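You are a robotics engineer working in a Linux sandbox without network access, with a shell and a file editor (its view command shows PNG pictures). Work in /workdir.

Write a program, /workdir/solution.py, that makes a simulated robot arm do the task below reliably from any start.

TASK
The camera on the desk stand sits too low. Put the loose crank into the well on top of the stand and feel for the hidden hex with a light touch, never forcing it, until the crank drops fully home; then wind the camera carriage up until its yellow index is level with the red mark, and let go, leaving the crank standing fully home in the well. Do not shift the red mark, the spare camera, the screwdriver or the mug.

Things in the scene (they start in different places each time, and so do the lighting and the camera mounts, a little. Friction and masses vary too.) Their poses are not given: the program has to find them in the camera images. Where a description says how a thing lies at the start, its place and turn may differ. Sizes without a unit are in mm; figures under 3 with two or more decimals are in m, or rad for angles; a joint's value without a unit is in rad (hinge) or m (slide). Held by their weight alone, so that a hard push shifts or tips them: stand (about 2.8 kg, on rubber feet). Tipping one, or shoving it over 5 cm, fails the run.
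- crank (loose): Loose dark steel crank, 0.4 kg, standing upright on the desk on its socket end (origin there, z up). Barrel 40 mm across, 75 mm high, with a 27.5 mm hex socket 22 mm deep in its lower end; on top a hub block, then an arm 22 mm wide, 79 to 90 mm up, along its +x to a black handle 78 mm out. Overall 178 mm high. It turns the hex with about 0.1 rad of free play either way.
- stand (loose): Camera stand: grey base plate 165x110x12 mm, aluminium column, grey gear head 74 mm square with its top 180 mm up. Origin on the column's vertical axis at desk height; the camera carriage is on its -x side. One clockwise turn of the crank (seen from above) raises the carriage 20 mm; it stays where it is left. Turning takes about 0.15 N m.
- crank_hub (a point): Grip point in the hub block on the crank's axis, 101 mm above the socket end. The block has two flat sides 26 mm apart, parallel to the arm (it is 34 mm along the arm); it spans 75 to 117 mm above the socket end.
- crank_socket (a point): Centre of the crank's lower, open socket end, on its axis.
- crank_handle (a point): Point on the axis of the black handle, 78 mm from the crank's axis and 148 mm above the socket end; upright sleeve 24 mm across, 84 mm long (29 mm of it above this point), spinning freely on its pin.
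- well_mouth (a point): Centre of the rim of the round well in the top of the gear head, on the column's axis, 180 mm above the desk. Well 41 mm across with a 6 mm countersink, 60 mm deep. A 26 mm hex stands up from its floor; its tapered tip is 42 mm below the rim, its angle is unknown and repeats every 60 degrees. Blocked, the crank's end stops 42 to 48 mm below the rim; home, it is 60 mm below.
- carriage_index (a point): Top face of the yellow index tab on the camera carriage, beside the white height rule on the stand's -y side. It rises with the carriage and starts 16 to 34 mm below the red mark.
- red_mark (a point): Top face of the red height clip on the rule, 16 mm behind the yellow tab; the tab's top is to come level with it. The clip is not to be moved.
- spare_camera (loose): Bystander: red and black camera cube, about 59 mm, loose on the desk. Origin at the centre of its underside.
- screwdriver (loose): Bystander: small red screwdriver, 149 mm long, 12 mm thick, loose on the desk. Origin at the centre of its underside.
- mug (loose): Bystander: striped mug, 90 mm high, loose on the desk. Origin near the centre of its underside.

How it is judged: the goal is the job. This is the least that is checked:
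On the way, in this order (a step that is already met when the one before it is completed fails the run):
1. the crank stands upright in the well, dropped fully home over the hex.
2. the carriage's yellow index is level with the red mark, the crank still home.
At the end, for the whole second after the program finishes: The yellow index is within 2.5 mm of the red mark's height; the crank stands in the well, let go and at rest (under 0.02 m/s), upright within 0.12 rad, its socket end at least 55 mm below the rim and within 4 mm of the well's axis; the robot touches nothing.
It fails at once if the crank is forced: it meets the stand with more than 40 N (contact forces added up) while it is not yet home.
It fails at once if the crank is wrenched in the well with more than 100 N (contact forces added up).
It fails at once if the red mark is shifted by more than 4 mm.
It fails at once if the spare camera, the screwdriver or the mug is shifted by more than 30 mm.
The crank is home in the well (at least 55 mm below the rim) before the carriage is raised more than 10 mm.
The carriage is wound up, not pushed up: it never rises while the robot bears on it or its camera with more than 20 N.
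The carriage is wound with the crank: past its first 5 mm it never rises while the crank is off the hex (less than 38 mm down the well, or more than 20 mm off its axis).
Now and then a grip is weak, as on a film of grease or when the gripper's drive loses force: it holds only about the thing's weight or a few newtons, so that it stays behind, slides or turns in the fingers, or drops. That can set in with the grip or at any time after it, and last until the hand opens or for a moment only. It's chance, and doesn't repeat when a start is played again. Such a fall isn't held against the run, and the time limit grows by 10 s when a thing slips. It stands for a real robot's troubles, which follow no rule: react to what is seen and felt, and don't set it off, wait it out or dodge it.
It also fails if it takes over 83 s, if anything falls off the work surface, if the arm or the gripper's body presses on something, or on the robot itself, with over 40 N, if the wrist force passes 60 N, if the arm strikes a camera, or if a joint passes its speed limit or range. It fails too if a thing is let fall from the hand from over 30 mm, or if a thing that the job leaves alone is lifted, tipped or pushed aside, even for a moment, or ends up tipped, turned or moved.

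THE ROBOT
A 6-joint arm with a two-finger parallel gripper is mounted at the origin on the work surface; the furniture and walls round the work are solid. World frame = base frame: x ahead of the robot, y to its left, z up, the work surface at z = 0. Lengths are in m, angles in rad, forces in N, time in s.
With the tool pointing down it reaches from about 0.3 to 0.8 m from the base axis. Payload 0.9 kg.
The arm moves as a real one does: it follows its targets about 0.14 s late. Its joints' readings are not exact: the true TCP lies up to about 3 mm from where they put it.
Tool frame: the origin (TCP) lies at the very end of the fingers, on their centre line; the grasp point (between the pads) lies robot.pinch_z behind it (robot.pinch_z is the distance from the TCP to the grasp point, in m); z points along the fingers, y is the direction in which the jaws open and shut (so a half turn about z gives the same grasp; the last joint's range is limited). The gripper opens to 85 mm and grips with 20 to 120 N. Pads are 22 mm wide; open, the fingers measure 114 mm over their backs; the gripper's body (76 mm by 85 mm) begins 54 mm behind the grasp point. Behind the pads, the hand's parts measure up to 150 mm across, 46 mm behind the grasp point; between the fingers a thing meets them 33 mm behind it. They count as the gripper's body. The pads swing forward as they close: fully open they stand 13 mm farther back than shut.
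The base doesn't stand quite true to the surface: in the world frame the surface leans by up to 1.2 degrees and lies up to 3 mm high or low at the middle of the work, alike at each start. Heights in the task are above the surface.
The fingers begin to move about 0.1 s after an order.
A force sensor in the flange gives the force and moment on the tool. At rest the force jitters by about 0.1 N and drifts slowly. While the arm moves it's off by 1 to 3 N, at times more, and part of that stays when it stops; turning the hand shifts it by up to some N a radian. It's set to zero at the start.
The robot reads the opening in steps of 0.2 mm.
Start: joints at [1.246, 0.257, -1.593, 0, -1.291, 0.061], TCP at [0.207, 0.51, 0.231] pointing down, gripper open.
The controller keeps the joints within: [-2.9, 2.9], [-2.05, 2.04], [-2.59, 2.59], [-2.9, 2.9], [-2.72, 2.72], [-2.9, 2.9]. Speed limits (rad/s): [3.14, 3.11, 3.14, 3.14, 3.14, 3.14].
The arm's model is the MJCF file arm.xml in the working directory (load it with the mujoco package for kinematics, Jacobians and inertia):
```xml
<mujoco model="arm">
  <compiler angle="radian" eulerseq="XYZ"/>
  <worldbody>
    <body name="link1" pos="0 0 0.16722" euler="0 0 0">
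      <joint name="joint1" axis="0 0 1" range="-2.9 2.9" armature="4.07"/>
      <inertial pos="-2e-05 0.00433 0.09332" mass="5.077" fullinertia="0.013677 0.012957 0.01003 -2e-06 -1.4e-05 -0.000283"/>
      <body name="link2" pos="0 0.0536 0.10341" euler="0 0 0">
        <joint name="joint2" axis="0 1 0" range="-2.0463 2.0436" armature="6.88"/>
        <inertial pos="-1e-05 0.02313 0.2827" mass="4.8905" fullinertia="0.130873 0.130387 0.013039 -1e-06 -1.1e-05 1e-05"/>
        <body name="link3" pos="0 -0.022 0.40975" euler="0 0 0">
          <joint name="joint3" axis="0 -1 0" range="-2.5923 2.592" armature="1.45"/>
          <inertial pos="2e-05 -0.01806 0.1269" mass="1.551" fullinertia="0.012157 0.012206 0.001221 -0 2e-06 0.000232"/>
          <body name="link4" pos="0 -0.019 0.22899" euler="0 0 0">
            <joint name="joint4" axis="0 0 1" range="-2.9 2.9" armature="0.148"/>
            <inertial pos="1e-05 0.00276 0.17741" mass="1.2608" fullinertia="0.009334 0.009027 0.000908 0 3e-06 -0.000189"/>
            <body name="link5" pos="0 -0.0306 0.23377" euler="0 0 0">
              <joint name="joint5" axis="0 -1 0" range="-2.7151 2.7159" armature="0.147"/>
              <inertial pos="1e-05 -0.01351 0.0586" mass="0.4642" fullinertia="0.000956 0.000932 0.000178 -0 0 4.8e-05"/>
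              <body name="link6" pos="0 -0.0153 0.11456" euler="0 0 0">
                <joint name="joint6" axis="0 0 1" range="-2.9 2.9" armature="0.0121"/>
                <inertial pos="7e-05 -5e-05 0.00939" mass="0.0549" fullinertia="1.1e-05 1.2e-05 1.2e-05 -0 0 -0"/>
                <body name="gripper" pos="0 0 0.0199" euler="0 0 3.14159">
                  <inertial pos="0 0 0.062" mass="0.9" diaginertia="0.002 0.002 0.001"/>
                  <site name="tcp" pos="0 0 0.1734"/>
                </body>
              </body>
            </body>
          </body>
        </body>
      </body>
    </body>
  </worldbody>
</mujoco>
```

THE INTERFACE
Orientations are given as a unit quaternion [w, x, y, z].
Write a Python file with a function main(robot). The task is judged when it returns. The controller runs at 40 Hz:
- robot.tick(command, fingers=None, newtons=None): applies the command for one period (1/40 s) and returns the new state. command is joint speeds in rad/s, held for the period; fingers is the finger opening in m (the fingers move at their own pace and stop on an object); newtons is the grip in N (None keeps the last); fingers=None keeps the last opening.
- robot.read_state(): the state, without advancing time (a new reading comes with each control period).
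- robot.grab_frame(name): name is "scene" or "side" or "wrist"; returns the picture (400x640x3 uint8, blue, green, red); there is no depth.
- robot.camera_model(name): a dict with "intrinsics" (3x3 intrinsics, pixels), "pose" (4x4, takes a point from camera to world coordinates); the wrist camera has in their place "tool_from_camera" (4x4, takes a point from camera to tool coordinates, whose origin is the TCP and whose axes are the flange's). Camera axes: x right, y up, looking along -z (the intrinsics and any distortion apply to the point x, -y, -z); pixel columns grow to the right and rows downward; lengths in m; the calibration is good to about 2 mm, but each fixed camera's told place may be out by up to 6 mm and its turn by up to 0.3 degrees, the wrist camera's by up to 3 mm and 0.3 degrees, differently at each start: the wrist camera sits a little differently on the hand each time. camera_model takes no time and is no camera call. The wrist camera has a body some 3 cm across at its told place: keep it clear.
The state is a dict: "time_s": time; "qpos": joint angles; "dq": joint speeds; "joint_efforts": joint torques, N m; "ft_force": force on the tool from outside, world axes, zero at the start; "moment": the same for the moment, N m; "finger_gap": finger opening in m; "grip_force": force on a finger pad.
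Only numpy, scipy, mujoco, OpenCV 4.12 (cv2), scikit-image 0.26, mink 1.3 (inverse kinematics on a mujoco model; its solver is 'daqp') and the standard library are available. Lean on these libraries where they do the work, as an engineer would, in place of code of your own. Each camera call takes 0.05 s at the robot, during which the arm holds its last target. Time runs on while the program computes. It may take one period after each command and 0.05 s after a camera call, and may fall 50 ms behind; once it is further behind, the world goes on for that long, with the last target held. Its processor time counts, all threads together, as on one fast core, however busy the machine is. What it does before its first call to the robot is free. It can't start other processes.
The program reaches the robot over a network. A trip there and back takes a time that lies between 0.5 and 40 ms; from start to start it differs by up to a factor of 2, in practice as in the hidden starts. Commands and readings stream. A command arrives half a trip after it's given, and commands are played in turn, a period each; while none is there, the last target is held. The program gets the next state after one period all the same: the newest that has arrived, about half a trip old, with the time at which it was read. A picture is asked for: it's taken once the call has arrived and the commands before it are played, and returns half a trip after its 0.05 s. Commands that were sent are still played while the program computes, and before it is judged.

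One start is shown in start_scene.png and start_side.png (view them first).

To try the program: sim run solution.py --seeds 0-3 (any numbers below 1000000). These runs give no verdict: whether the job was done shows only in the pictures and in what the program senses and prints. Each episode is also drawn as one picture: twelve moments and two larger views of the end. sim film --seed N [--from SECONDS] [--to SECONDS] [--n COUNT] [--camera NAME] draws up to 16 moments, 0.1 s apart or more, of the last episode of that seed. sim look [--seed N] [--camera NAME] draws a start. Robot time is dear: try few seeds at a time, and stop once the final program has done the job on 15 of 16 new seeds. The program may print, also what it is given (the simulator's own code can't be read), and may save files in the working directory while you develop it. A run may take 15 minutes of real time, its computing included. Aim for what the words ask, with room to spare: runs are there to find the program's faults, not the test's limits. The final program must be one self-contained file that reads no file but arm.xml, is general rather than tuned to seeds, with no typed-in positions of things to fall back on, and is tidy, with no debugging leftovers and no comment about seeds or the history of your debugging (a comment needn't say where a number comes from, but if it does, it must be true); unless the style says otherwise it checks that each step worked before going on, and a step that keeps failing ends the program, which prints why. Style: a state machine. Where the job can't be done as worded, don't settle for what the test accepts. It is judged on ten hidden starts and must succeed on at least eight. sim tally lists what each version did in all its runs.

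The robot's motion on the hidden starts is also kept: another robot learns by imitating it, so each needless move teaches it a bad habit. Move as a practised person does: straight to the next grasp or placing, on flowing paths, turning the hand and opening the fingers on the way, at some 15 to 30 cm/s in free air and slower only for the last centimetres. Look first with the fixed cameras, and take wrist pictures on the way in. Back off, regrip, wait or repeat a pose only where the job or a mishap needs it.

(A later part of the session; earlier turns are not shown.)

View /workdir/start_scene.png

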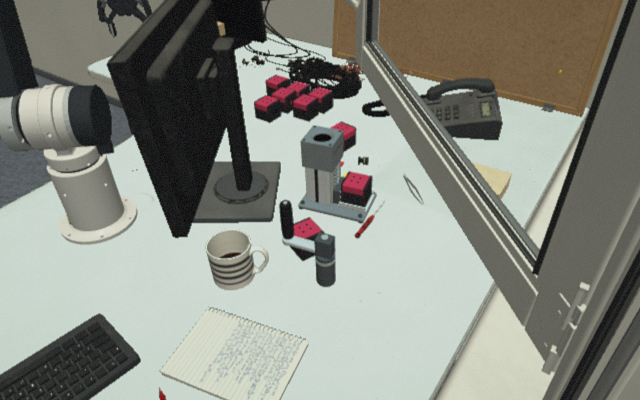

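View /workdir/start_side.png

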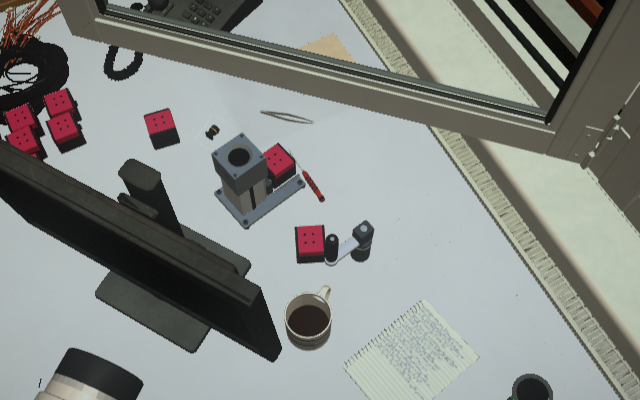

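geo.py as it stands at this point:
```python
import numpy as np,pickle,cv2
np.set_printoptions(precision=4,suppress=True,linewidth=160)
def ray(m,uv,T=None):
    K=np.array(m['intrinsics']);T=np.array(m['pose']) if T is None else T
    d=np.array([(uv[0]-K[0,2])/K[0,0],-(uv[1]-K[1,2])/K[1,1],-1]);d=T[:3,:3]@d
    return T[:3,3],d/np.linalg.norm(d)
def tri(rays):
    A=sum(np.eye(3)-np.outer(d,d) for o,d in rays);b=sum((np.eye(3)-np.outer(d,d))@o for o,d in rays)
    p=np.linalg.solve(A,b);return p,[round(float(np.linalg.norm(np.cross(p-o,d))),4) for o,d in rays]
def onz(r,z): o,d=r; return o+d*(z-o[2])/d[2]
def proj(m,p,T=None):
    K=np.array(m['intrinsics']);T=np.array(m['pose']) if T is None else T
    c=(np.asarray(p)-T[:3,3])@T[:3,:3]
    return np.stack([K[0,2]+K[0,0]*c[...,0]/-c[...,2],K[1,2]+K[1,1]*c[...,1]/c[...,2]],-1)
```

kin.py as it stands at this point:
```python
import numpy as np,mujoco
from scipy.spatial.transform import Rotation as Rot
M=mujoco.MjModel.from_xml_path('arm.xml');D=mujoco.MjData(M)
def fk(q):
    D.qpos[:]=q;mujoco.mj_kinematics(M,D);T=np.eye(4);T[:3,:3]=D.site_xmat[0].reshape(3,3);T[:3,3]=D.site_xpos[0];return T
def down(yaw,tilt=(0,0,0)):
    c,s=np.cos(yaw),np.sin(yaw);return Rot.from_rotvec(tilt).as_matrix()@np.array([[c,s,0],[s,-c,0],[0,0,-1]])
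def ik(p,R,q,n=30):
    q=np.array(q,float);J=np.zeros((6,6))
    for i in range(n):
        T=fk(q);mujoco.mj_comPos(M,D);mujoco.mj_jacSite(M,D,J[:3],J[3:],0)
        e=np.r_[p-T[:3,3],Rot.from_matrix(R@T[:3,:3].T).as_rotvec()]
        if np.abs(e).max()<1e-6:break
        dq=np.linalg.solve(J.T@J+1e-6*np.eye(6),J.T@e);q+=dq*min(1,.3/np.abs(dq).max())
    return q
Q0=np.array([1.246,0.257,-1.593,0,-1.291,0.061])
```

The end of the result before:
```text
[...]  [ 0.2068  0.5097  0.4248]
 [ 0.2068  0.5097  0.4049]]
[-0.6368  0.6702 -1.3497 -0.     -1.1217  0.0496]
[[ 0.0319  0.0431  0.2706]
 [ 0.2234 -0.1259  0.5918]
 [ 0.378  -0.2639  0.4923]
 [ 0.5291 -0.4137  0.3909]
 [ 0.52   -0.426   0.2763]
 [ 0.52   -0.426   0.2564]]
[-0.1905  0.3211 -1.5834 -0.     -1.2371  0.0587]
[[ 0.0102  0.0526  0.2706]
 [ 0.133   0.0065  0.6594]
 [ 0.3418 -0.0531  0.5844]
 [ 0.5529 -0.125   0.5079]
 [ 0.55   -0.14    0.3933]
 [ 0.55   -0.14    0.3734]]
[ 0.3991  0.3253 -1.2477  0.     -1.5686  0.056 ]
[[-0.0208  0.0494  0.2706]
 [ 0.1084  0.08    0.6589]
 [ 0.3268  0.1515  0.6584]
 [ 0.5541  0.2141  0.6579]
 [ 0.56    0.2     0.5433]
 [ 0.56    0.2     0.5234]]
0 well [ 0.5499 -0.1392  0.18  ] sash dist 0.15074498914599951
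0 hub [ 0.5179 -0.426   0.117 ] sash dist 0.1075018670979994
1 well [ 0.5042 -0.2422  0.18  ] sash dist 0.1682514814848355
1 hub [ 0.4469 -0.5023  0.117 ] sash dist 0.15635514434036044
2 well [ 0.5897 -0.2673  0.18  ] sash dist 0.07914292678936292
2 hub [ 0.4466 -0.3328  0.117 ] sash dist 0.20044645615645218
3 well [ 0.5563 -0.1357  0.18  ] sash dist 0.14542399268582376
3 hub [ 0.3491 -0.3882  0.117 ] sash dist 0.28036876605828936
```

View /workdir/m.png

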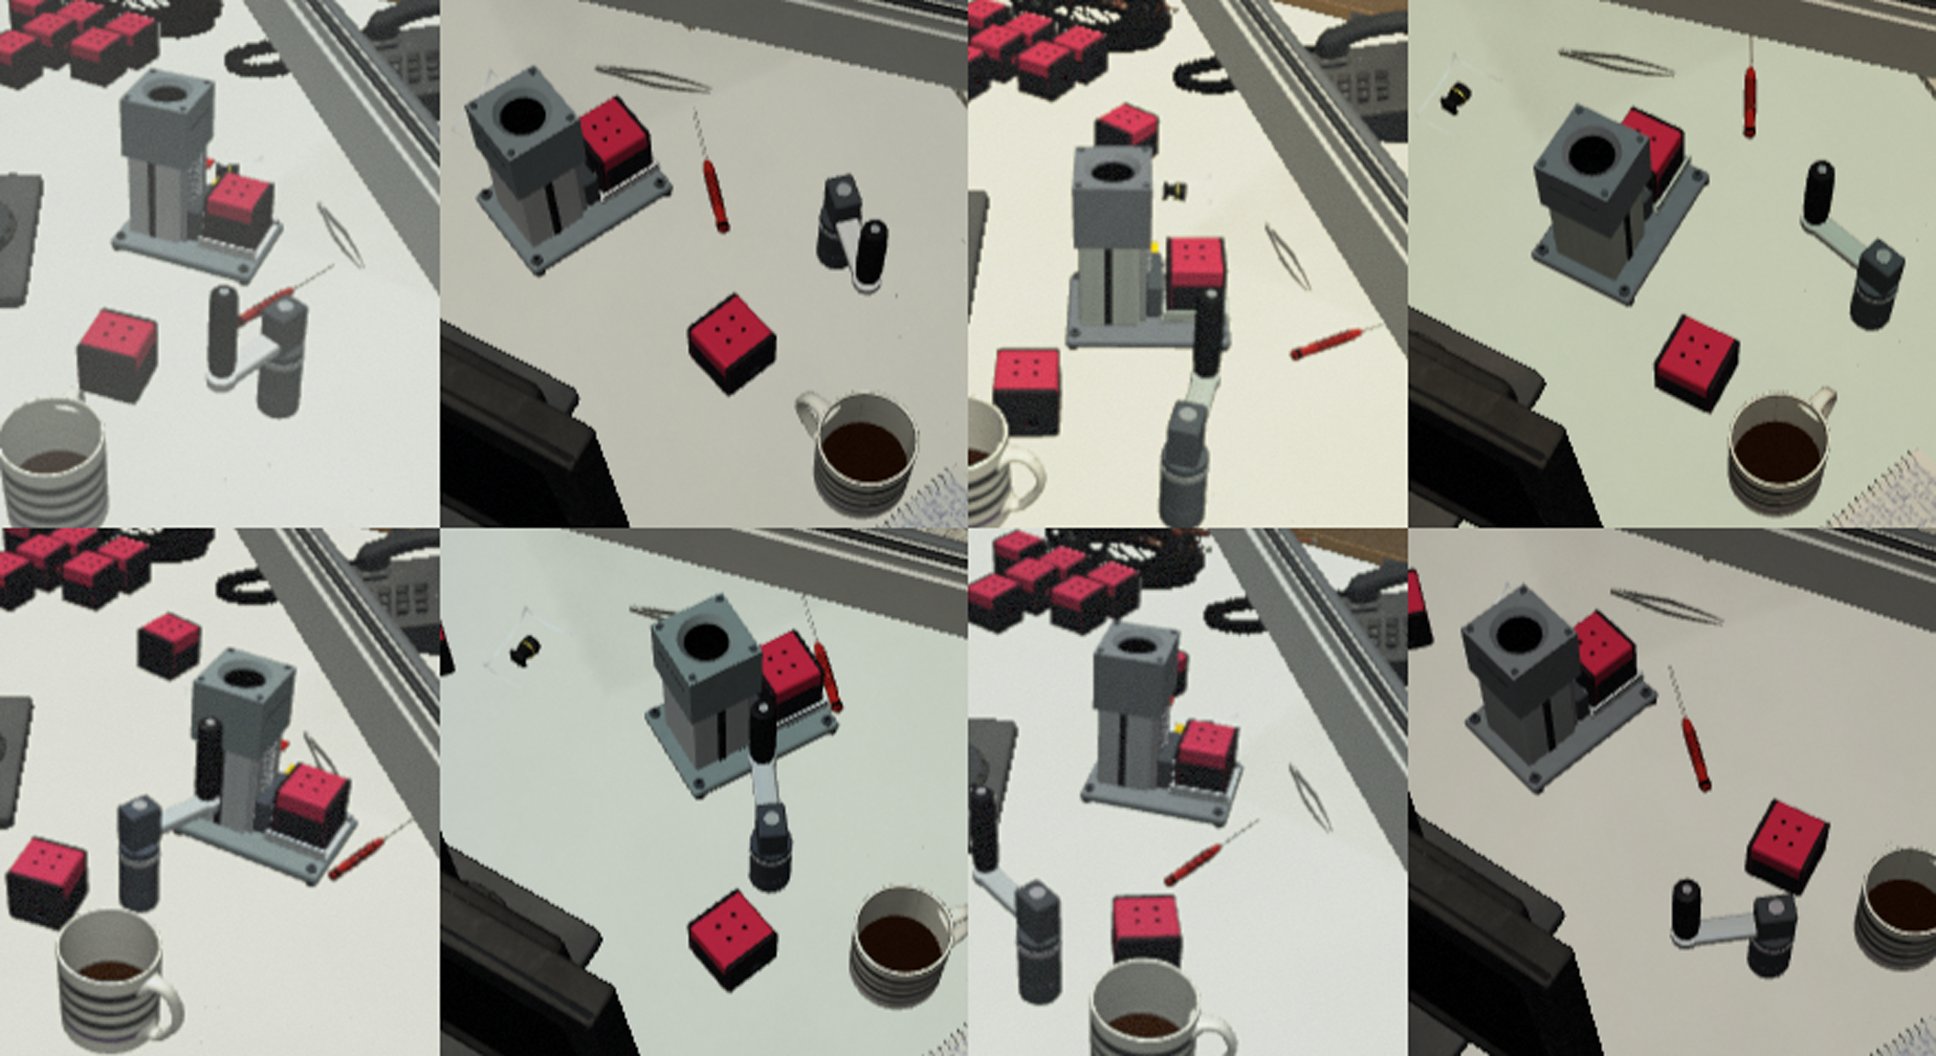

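```bash
cd /workdir; cat > probe1.py <<'E'
import numpy as np, pickle, os
E
cat kin.py >> probe1.py; cat >> probe1.py <<'E'
def main(robot):
    q=np.array(robot.read_state()['qpos']);log=[];pics=[]
    cm={n:robot.camera_model(n) for n in ('scene','side','wrist')}
    cur=[fk(q)[:3,3].copy(),1.185]
    def snap(tag,names=('wrist',)):
        for n in names:
            s0=robot.read_state();im=robot.grab_frame(n);pics.append((tag,n,im,s0,robot.read_state()))
    def go(p,yaw,v=.25,shots=()):
        nonlocal q
        p=np.array(p);p0,y0=cur;T=max(np.linalg.norm(p-p0)/v*1.5,abs(yaw-y0)/1.2*1.5,.5);n=int(T*40)
        for i in range(1,n+9):
            u=min(i/n,1);u=u*u*(3-2*u)
            qn=ik(p0+(p-p0)*u,down(y0+(yaw-y0)*u),q,4);s=robot.tick((qn-q)*40);q=qn;log.append((q.copy(),s))
            if np.linalg.norm(s['ft_force'])>15: print('bump',fk(q)[:3,3]);raise RuntimeError
            if i in shots: snap('mov')
        cur[:]=[p,yaw]
    try:
        snap('start',('scene','side'))
        go((.40,.46,.36),.3);snap('a',('wrist','scene'))
        go((.56,.22,.36),-.5);snap('b',('wrist','scene','side'))
        go((.55,-.02,.33),-1.3,shots=(20,30));snap('c',('wrist','scene','side'))
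        go((.53,-.15,.30),-1.3);snap('d')
        go((.53,-.15,.30),-.3);snap('e')
        go((.50,-.27,.28),-.3);snap('f',('wrist','scene','side'))
        go((.46,-.40,.26),-.3);snap('g',('wrist','scene','side'))
        go((.46,-.40,.26),1.2);snap('h',('wrist','scene'))
    finally:
        pickle.dump(dict(cm=cm,log=log,pics=pics),open('data/x_%d.pkl'%int(abs(cm['scene']['pose'][0][3])*1e6),'wb'))
E
sim run probe1.py --seeds 2; ls data pics
```

```text
seed 2: ran (14.09 s)
  peaks (forces smoothed over 0.04 s; joint_speed as a share of its limit): {'wrist_N': 0.97, 'joint_speed': 0.37}
seed 2 drawn, picture: /workdir/pics/film_5_2.png
1 run
data:
s0.pkl
s1.pkl
s2.pkl
s3.pkl
x_103871.pkl

pics:
film_5_2.png
look_1.png
look_2.png
look_3.png
look_4.png
look_5.png
look_6.png
look_7.png
look_8.png
look_9.png
```

```bash
cd /workdir; mv data/x_103871.pkl data/x2.pkl; python -c "
from geo import *
d=pickle.load(open('data/x2.pkl','rb'))
for key,out in ((['wrist'],'m.png'),(['scene','side'],'m2.png')):
  I=[]
  for t,n,im,s0,s1 in d['pics']:
    if n in key:
      im=im.copy();cv2.putText(im,t,(5,20),0,.8,(0,255,0),2);I.append(im);print(t,n,s0['time_s'],s1['time_s'])
  while len(I)%3:I.append(I[0]*0)
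  cv2.imwrite(out,np.vstack([np.hstack(I[i:i+3]) for i in range(0,len(I),3)]))
"
```

View /workdir/m.png

View /workdir/m2.png

View /workdir/pics/film_5_2.png

```text
a wrist 1.725 1.775
b wrist 3.75 3.8
mov wrist 4.4083 4.4583
mov wrist 4.7083 4.7583
c wrist 5.6583 5.7083
d wrist 6.8083 6.8583
e wrist 8.3083 8.3583
f wrist 9.3083 9.3583
g wrist 10.4667 10.5167
h wrist 12.6917 12.7417
start scene 0.0 0.05
start side 0.05 0.1
a scene 1.775 1.825
b scene 3.8 3.8583
b side 3.8583 3.9083
c scene 5.7083 5.7583
c side 5.7583 5.8083
f scene 9.3583 9.4167
f side 9.4167 9.4667
g scene 10.5167 10.5667
g side 10.5667 10.6167
h scene 12.7417 12.7917
```

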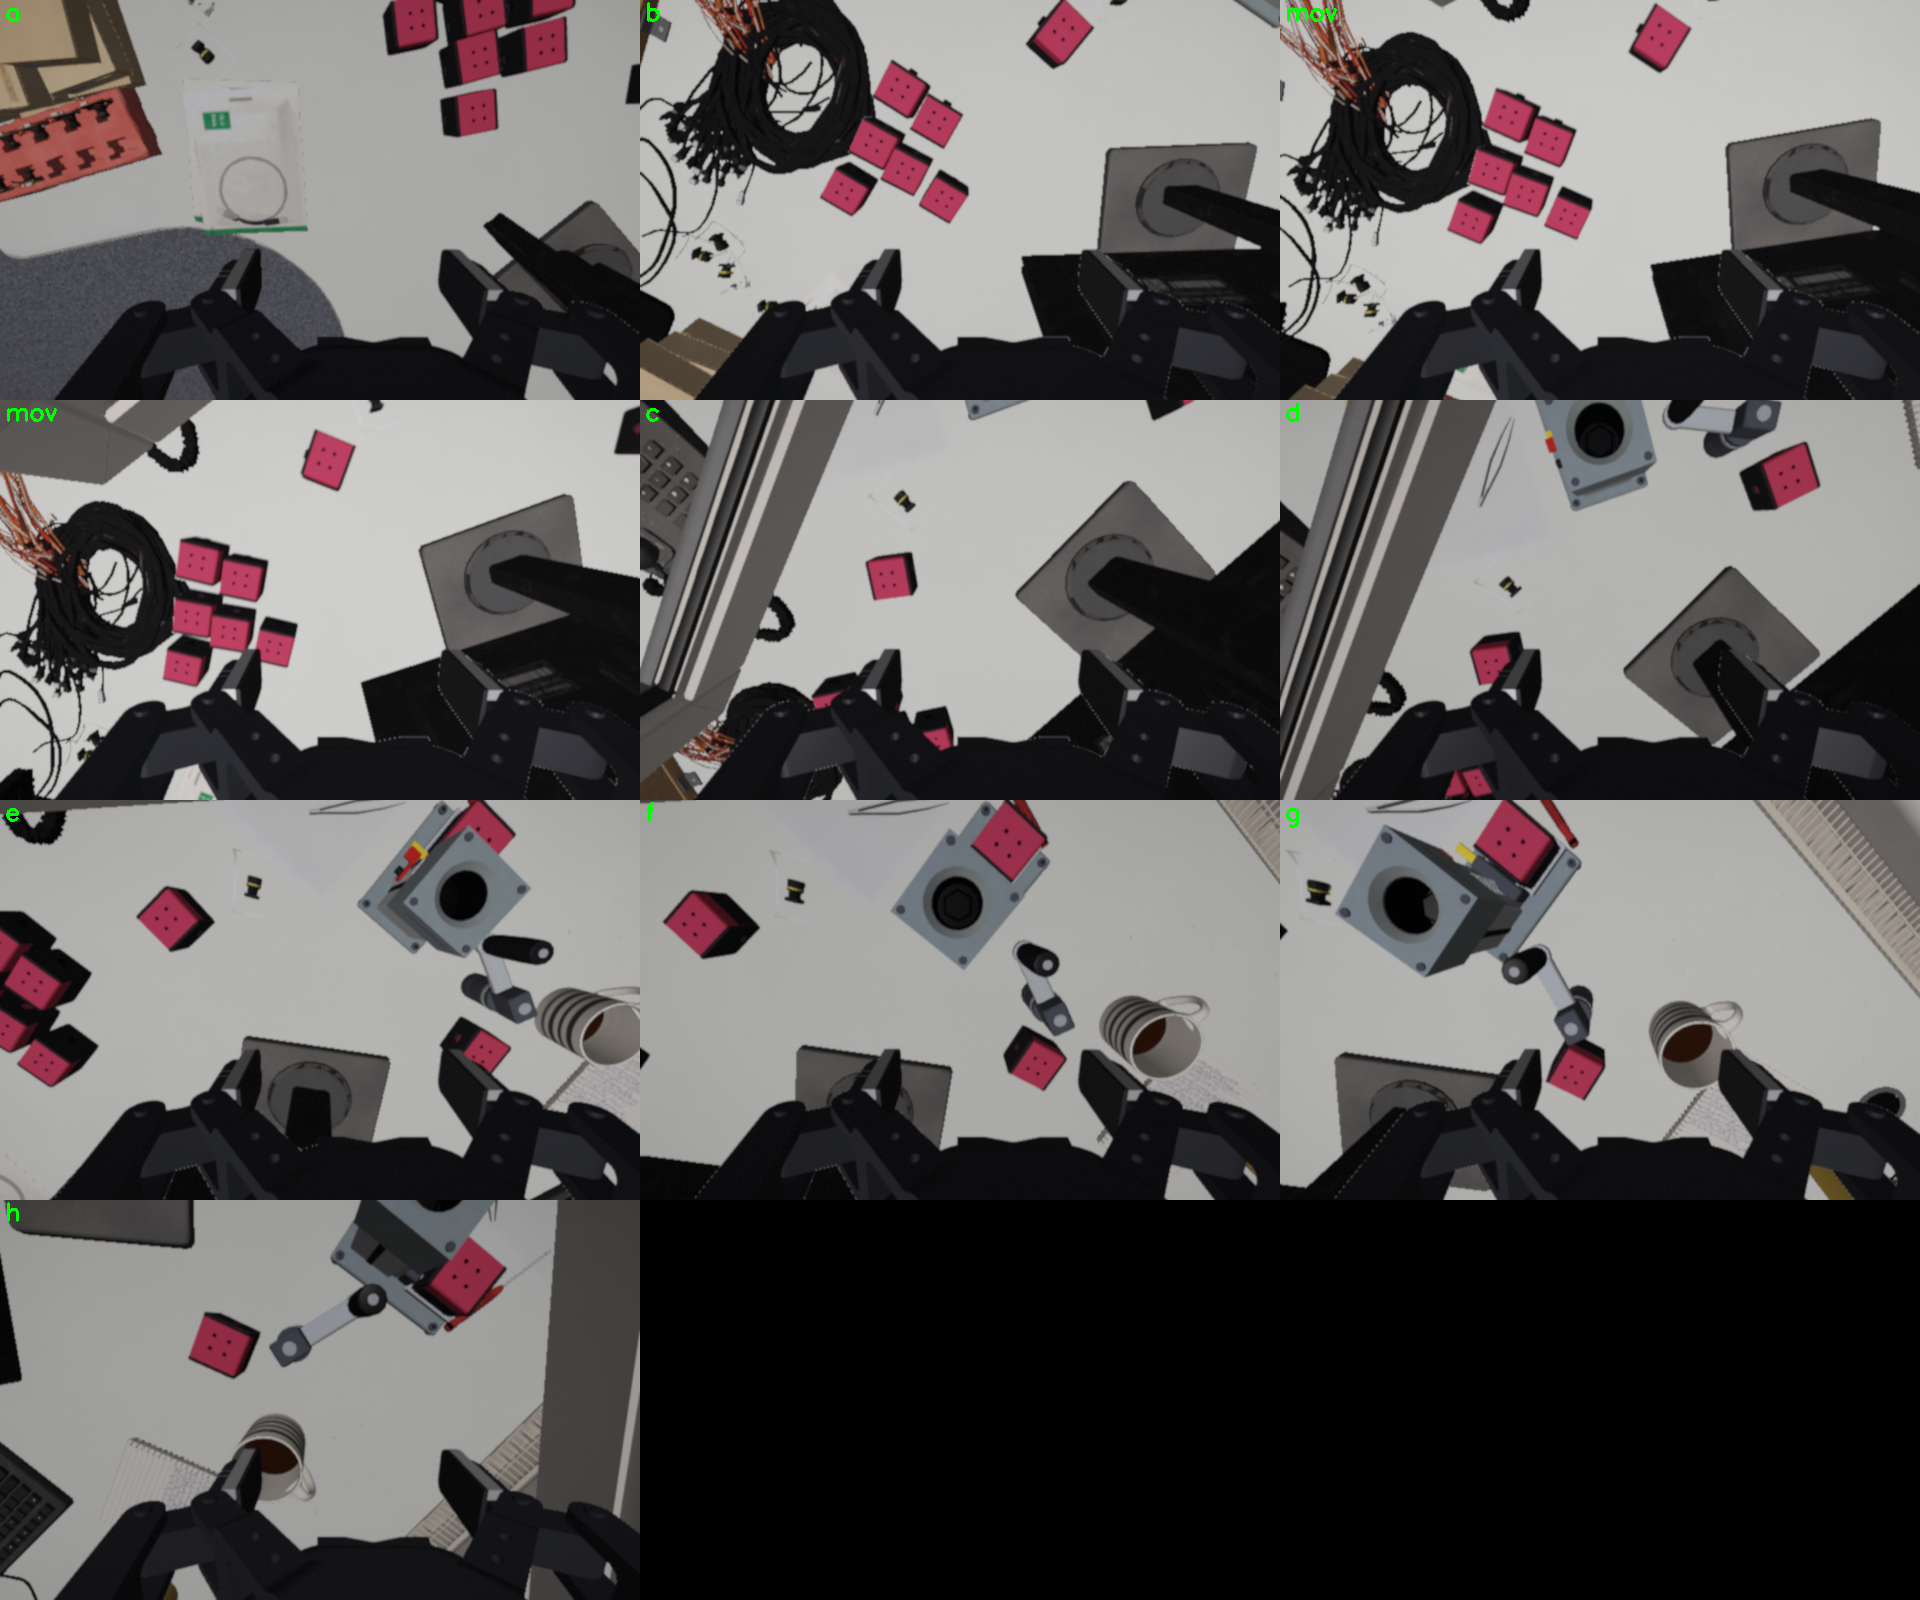

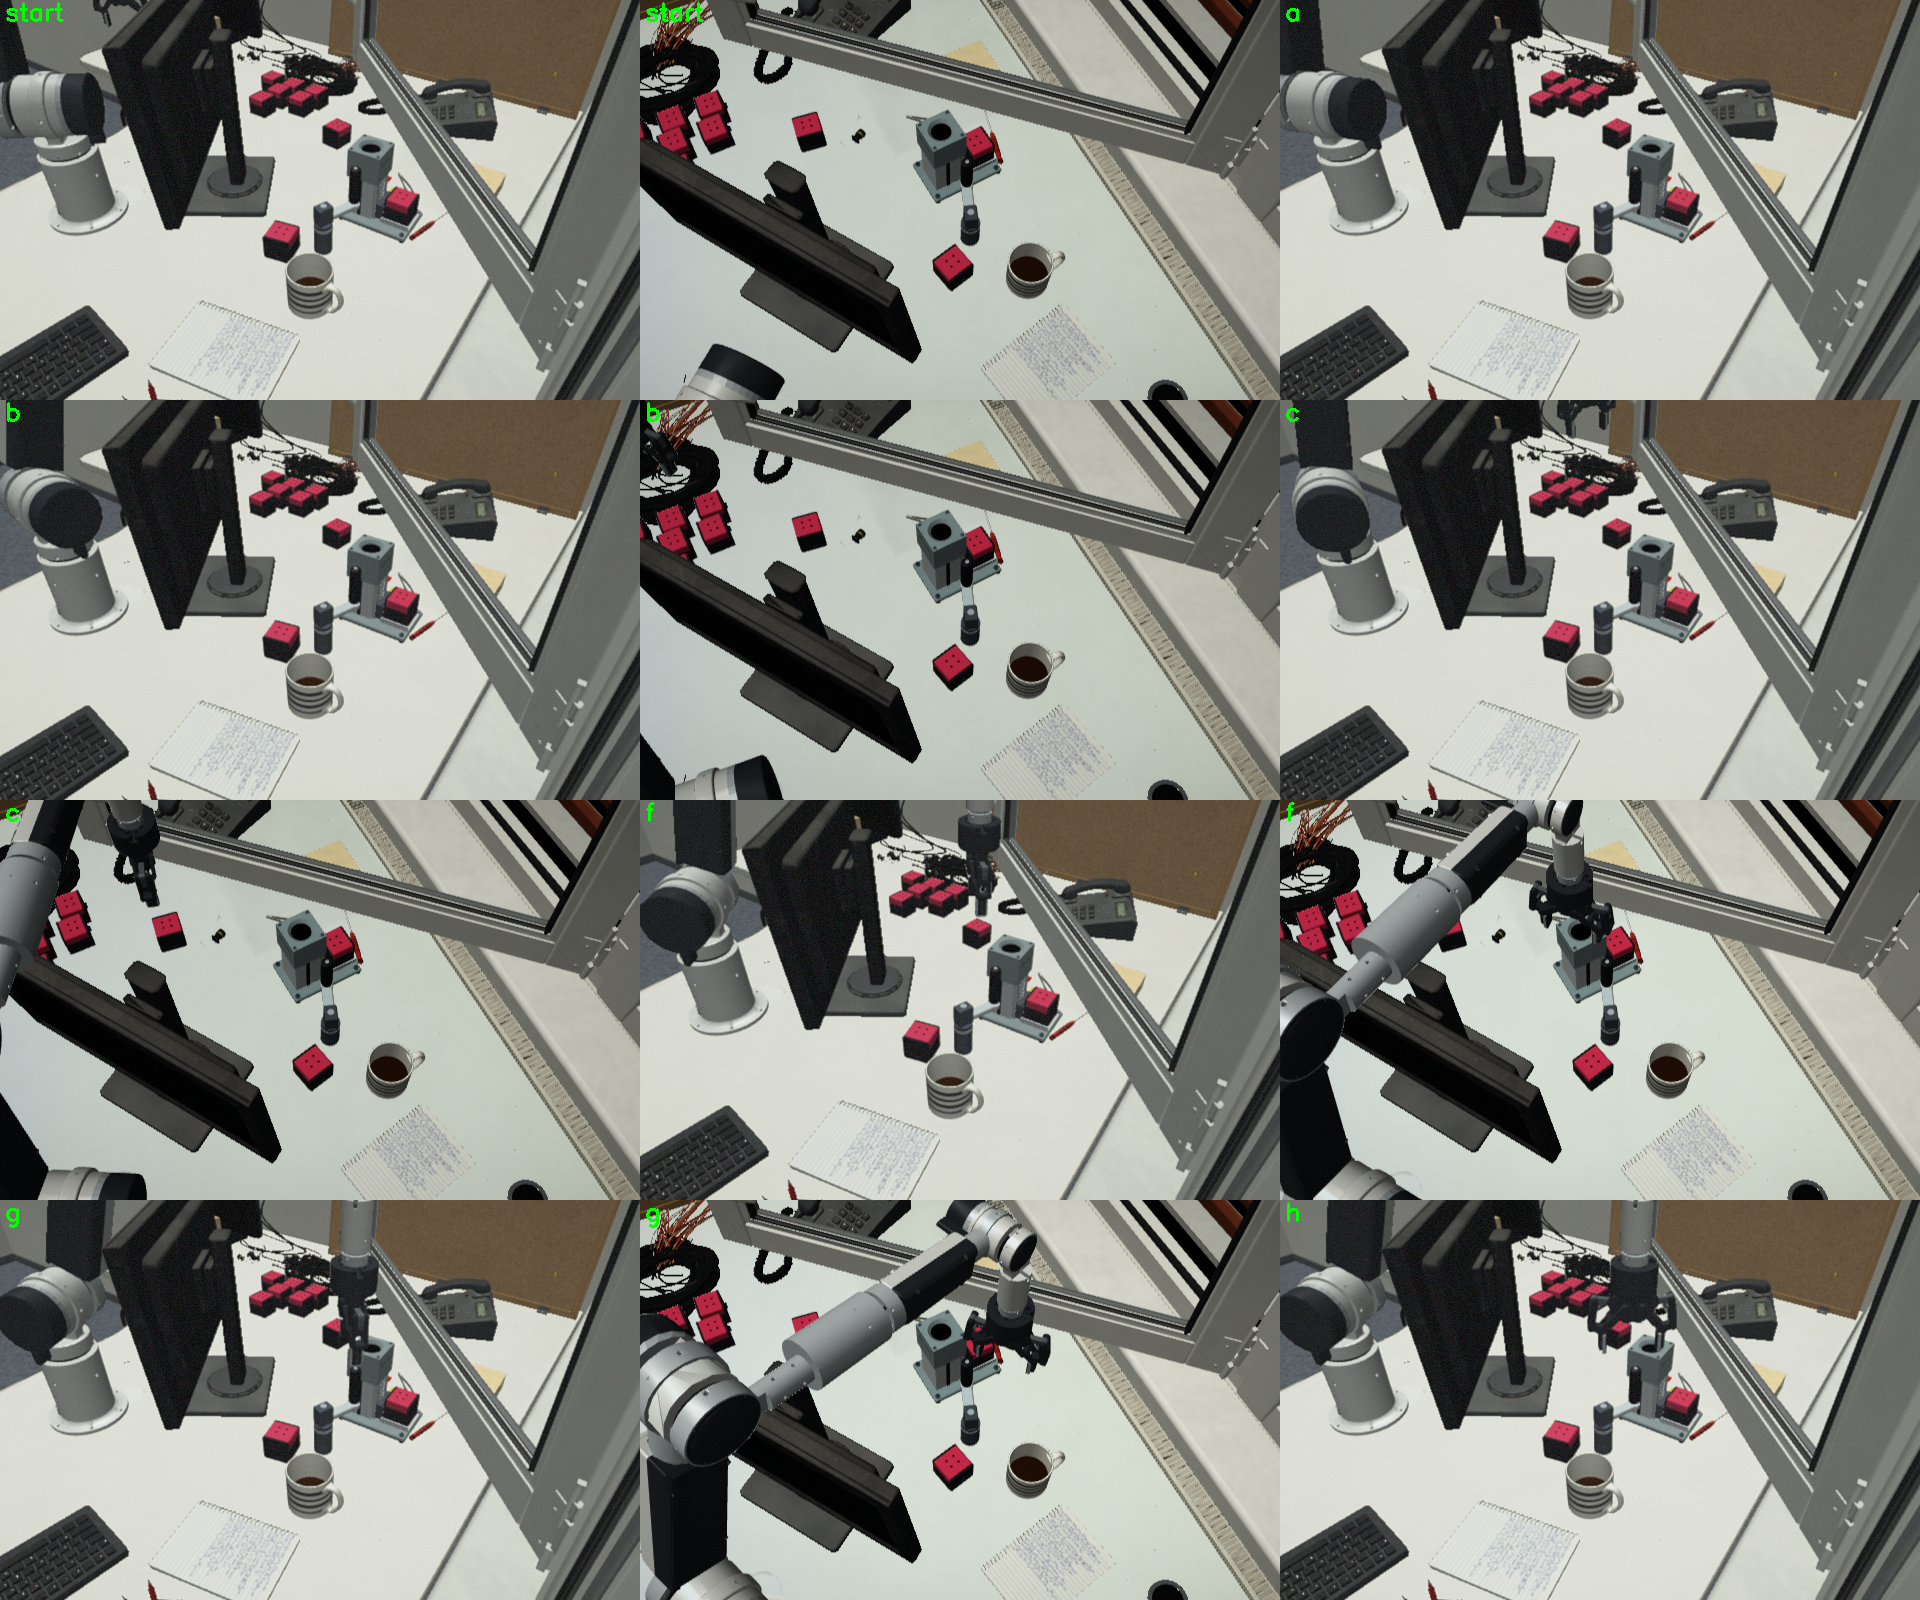

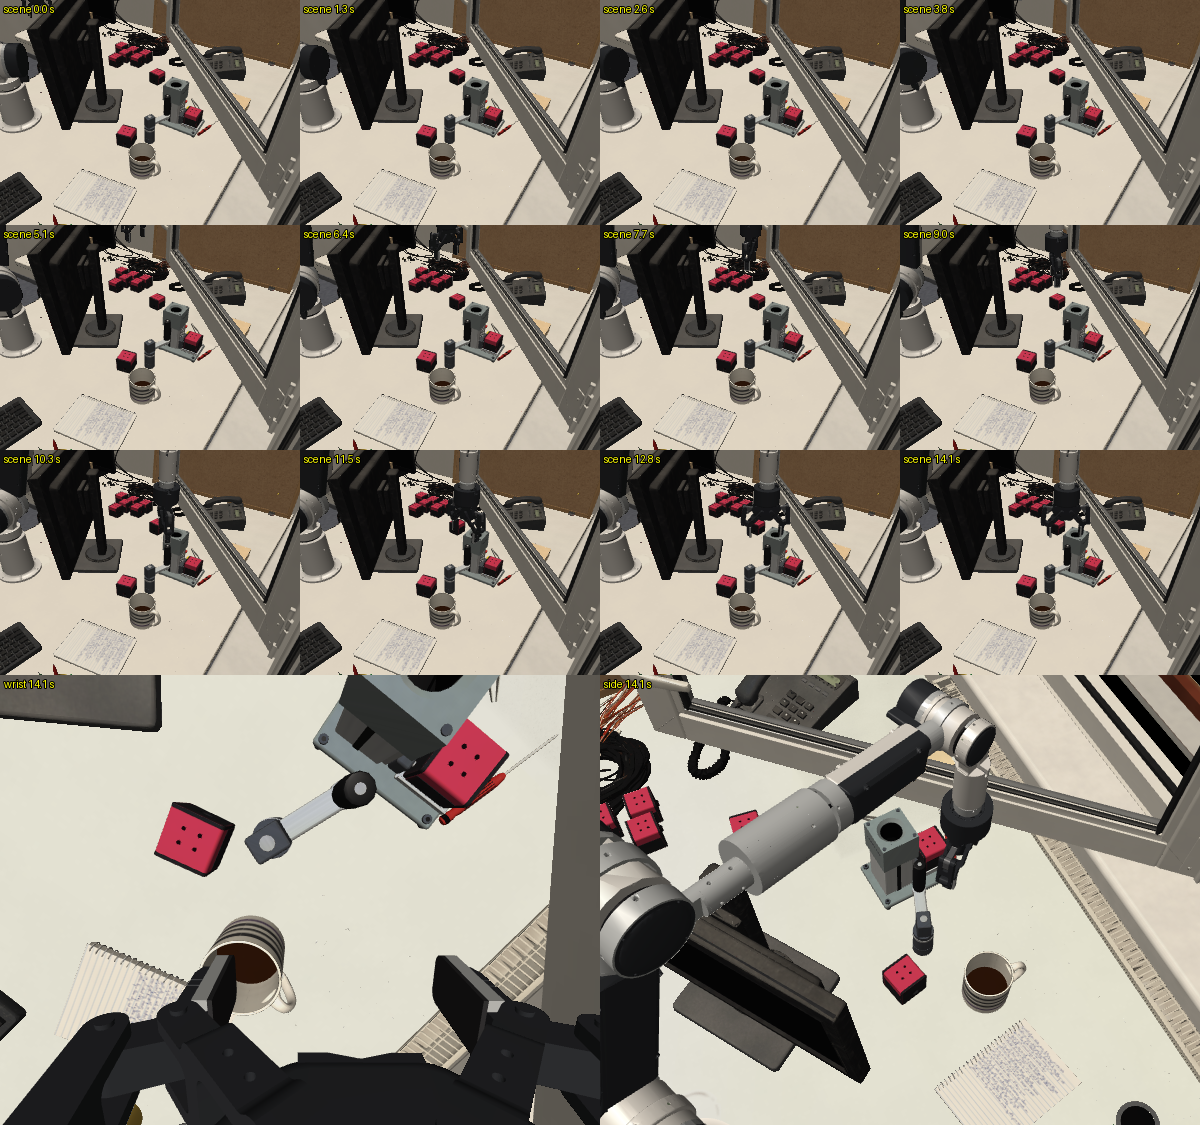

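```bash
cd /workdir; python -c "
from geo import *
from kin import *
d=pickle.load(open('data/x2.pkl','rb'))
W={t:(im,fk(s1['qpos'])@np.array(d['cm']['wrist']['tool_from_camera'])) for t,n,im,s0,s1 in d['pics'] if n=='wrist'}
g=lambda im:(255*(im/255.)**.6).astype(np.uint8)
cv2.imwrite('m.png',np.vstack([cv2.resize(g(W['d'][0]),None,fx=3,fy=3,interpolation=cv2.INTER_CUBIC)[:900],cv2.resize(g(W['e'][0]),None,fx=3,fy=3,interpolation=cv2.INTER_CUBIC)[:750]]))
for t in 'cdh':
  im=W[t][0].mean(2)
  for y in (20,180):
    r=im[y];e=np.abs(r[2:]-r[:-2]);xs=[x+1 for x in range(1,636) if e[x]>14 and e[x]>=e[x-1] and e[x]>e[x+1] and (x<230 if t!='h' else x>520)]
    print(t,y,[(x,int(r[x-2]),int(r[x+2])) for x in xs])
import matplotlib
"
python -c "
from geo import *
from kin import *
d=pickle.load(open('data/x2.pkl','rb'))
for q,s in d['log'][:160:5]: print(round(s['time_s'],3),(fk(q)[:3,3]-fk(s['qpos'])[:3,3])*1000,s['ft_force'],s['moment'])
for q,s in d['log'][-20:]: print(round(s['time_s'],3),q-s['qpos'],s['ft_force'],s['moment'])
"
```

View /workdir/m.png

```text
c 20 [(23, 68, 23), (43, 22, 165), (77, 179, 93), (97, 107, 52), (100, 60, 174), (107, 176, 35), (122, 77, 19), (128, 17, 179), (133, 177, 74), (145, 79, 180), (157, 181, 84), (205, 85, 182)]
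c 180 [(4, 184, 24), (17, 18, 175), (23, 180, 22), (26, 45, 90), (45, 110, 89), (47, 74, 176), (54, 179, 38), (67, 77, 17), (72, 14, 177), (76, 177, 75), (85, 75, 182), (97, 187, 88), (138, 87, 188), (229, 187, 64)]
d 20 [(62, 165, 83), (85, 96, 46), (88, 46, 160), (96, 164, 30), (113, 68, 11), (119, 16, 165), (125, 165, 68), (141, 74, 167), (153, 168, 75), (207, 77, 168), (228, 171, 152), (230, 150, 164)]
d 180 [(5, 53, 23), (8, 24, 55), (14, 59, 85), (35, 97, 70), (38, 46, 170), (44, 168, 30), (59, 69, 11), (64, 13, 159), (69, 169, 73), (82, 73, 168), (94, 172, 78), (141, 80, 178), (222, 171, 40)]
h 20 [(556, 148, 64)]
h 180 [(544, 158, 69), (632, 65, 150)]
0.125 [ 0.1641 -0.043   0.1121] [-0.1447  0.1388  0.191 ] [-0.0064 -0.001   0.0013]
0.25 [ 5.8296 -1.6619  3.8127] [ 0.0716 -0.5708 -0.1536] [ 0.0034  0.0384 -0.0006]
0.375 [13.5761 -4.1665  8.8721] [-1.0421  0.1837 -1.3487] [ 0.0051  0.0377 -0.0029]
0.5 [19.0222 -5.4921 12.8924] [-0.8704 -0.7948 -0.5531] [ 0.0108  0.0168 -0.0095]
0.625 [23.0057 -6.6054 15.0817] [-0.634   0.3137  0.0464] [0.0051 0.0148 0.002 ]
0.75 [25.6264 -7.3529 14.5588] [-0.2298 -1.0757 -0.756 ] [ 0.004   0.0218 -0.0021]
0.875 [26.6401 -7.6165 14.2274] [ 0.3576 -1.3702  0.2245] [ 0.0111  0.0028 -0.0242]
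1.0 [25.9974 -7.3248 13.8827] [-1.2234 -0.3364  0.4163] [ 0.0076 -0.0027 -0.027 ]
1.125 [23.681  -6.5917 12.3842] [-1.0747 -1.5286  0.2244] [ 0.0026 -0.022  -0.0334]
1.25 [19.6715 -5.4091  9.7963] [-1.2689 -1.6297 -0.6395] [ 0.0059 -0.0205 -0.0226]
1.375 [14.0014 -3.7911  6.182 ] [-1.0311 -2.3044 -0.7734] [ 0.0133 -0.0261 -0.0284]
1.5 [ 6.6699 -1.7677  1.5655] [-1.0846 -2.0669 -0.3976] [-0.0008 -0.0427 -0.0348]
1.625 [ 0.8221 -0.2135 -1.1385] [-1.9219 -1.7442 -0.736 ] [ 0.0097 -0.0362 -0.0493]
1.85 [ 0.27   -0.2292 -0.9938] [-2.393  -1.6046 -0.6753] [ 0.0241 -0.0154 -0.0404]
1.975 [ 3.3037 -5.0004 -0.9055] [-2.5737 -1.1783 -0.6585] [ 0.0331  0.0088 -0.0377]
2.1 [  6.9448 -12.4238  -0.4915] [-2.0978 -0.7201 -0.198 ] [ 0.0478 -0.0037 -0.0398]
2.225 [ 10.9337 -16.994    1.0928] [-2.5773 -0.6121 -0.6713] [ 0.0269  0.0015 -0.0356]
2.35 [ 13.6218 -20.9672   0.148 ] [-2.1013 -0.4669  0.0211] [ 0.0258  0.0014 -0.0305]
2.475 [ 15.6804 -23.9484  -0.6018] [-3.0617 -1.5285 -0.6524] [ 0.0342 -0.0043 -0.0331]
2.6 [ 17.0896 -26.0325  -0.7356] [-2.2224 -1.3568  0.4649] [ 0.0131 -0.0068 -0.0372]
2.725 [ 17.7491 -26.977   -0.7917] [-1.5807 -0.2011 -1.1779] [ 0.0151 -0.0121 -0.0291]
2.85 [ 17.6303 -26.7303  -0.8524] [-3.7071 -0.5892 -0.2413] [ 0.0011 -0.0271 -0.0416]
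2.975 [ 17.055  -25.0626  -0.8582] [-2.5734 -1.7042  0.0521] [ 0.01   -0.0357 -0.0292]
3.1 [ 16.506  -21.7655  -1.2634] [-2.9021 -0.8955 -0.6055] [-0.0073 -0.017  -0.0386]
3.225 [ 13.7514 -18.2247  -2.0317] [-3.0995 -1.5881 -0.0331] [-0.0143 -0.0223 -0.0457]
3.35 [ 10.2676 -13.4692  -1.9136] [-2.5866 -2.0264  0.4886] [-0.0144 -0.0304 -0.0414]
3.475 [ 5.973  -7.9874 -1.2794] [-3.8869 -1.3093  0.189 ] [-0.0175 -0.0359 -0.0424]
3.6 [ 1.5186 -1.9467 -0.6   ] [-3.2423 -1.5012  0.5695] [-0.0236 -0.0283 -0.0326]
3.725 [ 0.1592 -0.2607 -0.5041] [-3.9868 -1.0929  0.1645] [ 0.0019 -0.0294 -0.039 ]
4.008 [-0.1149 -3.5835 -1.1003] [-3.5372 -0.6724  0.2937] [ 0.0137 -0.0191 -0.0315]
4.133 [ -1.2645 -12.7356  -1.969 ] [-3.7542 -0.5     0.3387] [ 0.0573 -0.041  -0.0354]
4.258 [ -1.3339 -20.2949  -1.0966] [-2.3468 -0.5728 -0.1776] [ 0.0382 -0.0279 -0.0263]
12.217 [-0.0001  0.0006 -0.0006  0.0004 -0.0003 -0.0985] [ 0.6246 -0.5689  0.3478] [ 0.0018  0.0123 -0.0035]
12.242 [-0.0001  0.0006 -0.0006  0.0004 -0.0003 -0.0932] [ 0.1793 -0.3072 -0.6632] [0.0033 0.0145 0.0074]
12.267 [-0.0001  0.0006 -0.0006  0.0004 -0.0003 -0.0877] [ 0.3875 -0.9147  0.0448] [ 0.0058  0.0163 -0.0089]
12.292 [-0.0001  0.0006 -0.0006  0.0004 -0.0002 -0.082 ] [ 0.3431 -0.3939 -0.0932] [ 0.0034  0.0171 -0.0044]
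12.317 [-0.0001  0.0006 -0.0006  0.0004 -0.0003 -0.076 ] [ 0.04   -0.4485  0.0353] [ 0.0057  0.0057 -0.0059]
12.342 [-0.0001  0.0006 -0.0006  0.0005 -0.0003 -0.0699] [ 0.446  -0.3955  0.1745] [-0.0004  0.0098 -0.0028]
12.367 [-0.0001  0.0006 -0.0006  0.0004 -0.0003 -0.0635] [-0.2387  0.5903 -0.0068] [-0.0007  0.0125  0.007 ]
12.392 [-0.0001  0.0006 -0.0006  0.0004 -0.0003 -0.0568] [-0.1255 -0.1158  0.0733] [ 0.005   0.0064 -0.0029]
12.417 [-0.0001  0.0006 -0.0006  0.0004 -0.0003 -0.05  ] [ 0.0012 -0.2296 -0.0734] [0.0118 0.0125 0.0006]
12.442 [-0.0001  0.0006 -0.0006  0.0004 -0.0003 -0.0429] [ 0.5532 -0.0458 -0.0625] [-0.0026  0.0118  0.0091]
12.467 [-0.0001  0.0006 -0.0006  0.0004 -0.0003 -0.0356] [-0.0832 -0.407  -0.1138] [0.0024 0.0156 0.0029]
12.492 [-0.0001  0.0006 -0.0006  0.0004 -0.0003 -0.0281] [ 0.2336 -0.5907 -0.5119] [0.0049 0.0132 0.0004]
12.517 [-0.0001  0.0006 -0.0006  0.0004 -0.0002 -0.0211] [ 0.6511 -0.44   -0.4754] [-0.0017  0.0247 -0.0029]
12.542 [-0.0001  0.0006 -0.0006  0.0004 -0.0003 -0.0155] [ 0.0466 -0.0192 -0.1686] [ 0.0005  0.0167 -0.0044]
12.567 [-0.0001  0.0006 -0.0006  0.0004 -0.0003 -0.0112] [ 0.2532 -0.0961 -0.4058] [-0.002   0.0104 -0.0028]
12.592 [-0.0001  0.0006 -0.0006  0.0004 -0.0002 -0.008 ] [-0.1781 -0.3726 -0.5296] [ 0.003   0.0097 -0.0012]
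12.617 [-0.0001  0.0006 -0.0006  0.0004 -0.0003 -0.0057] [ 0.0089 -0.123  -0.0717] [-0.0008  0.0092 -0.0019]
12.642 [-0.0001  0.0006 -0.0006  0.0004 -0.0003 -0.004 ] [-0.4491 -0.3936  0.2117] [-0.0007  0.0116 -0.0076]
12.667 [-0.0001  0.0006 -0.0006  0.0004 -0.0003 -0.0028] [-0.3145 -0.3665 -0.0604] [ 0.006   0.0071 -0.0069]
12.692 [-0.0001  0.0006 -0.0006  0.0004 -0.0003 -0.0019] [-0.152  -0.4053  0.2253] [ 0.0069  0.0096 -0.0098]
Traceback (most recent call last):
  File "<string>", line 13, in <module>
    import matplotlib
ModuleNotFoundError: No module named 'matplotlib'
```

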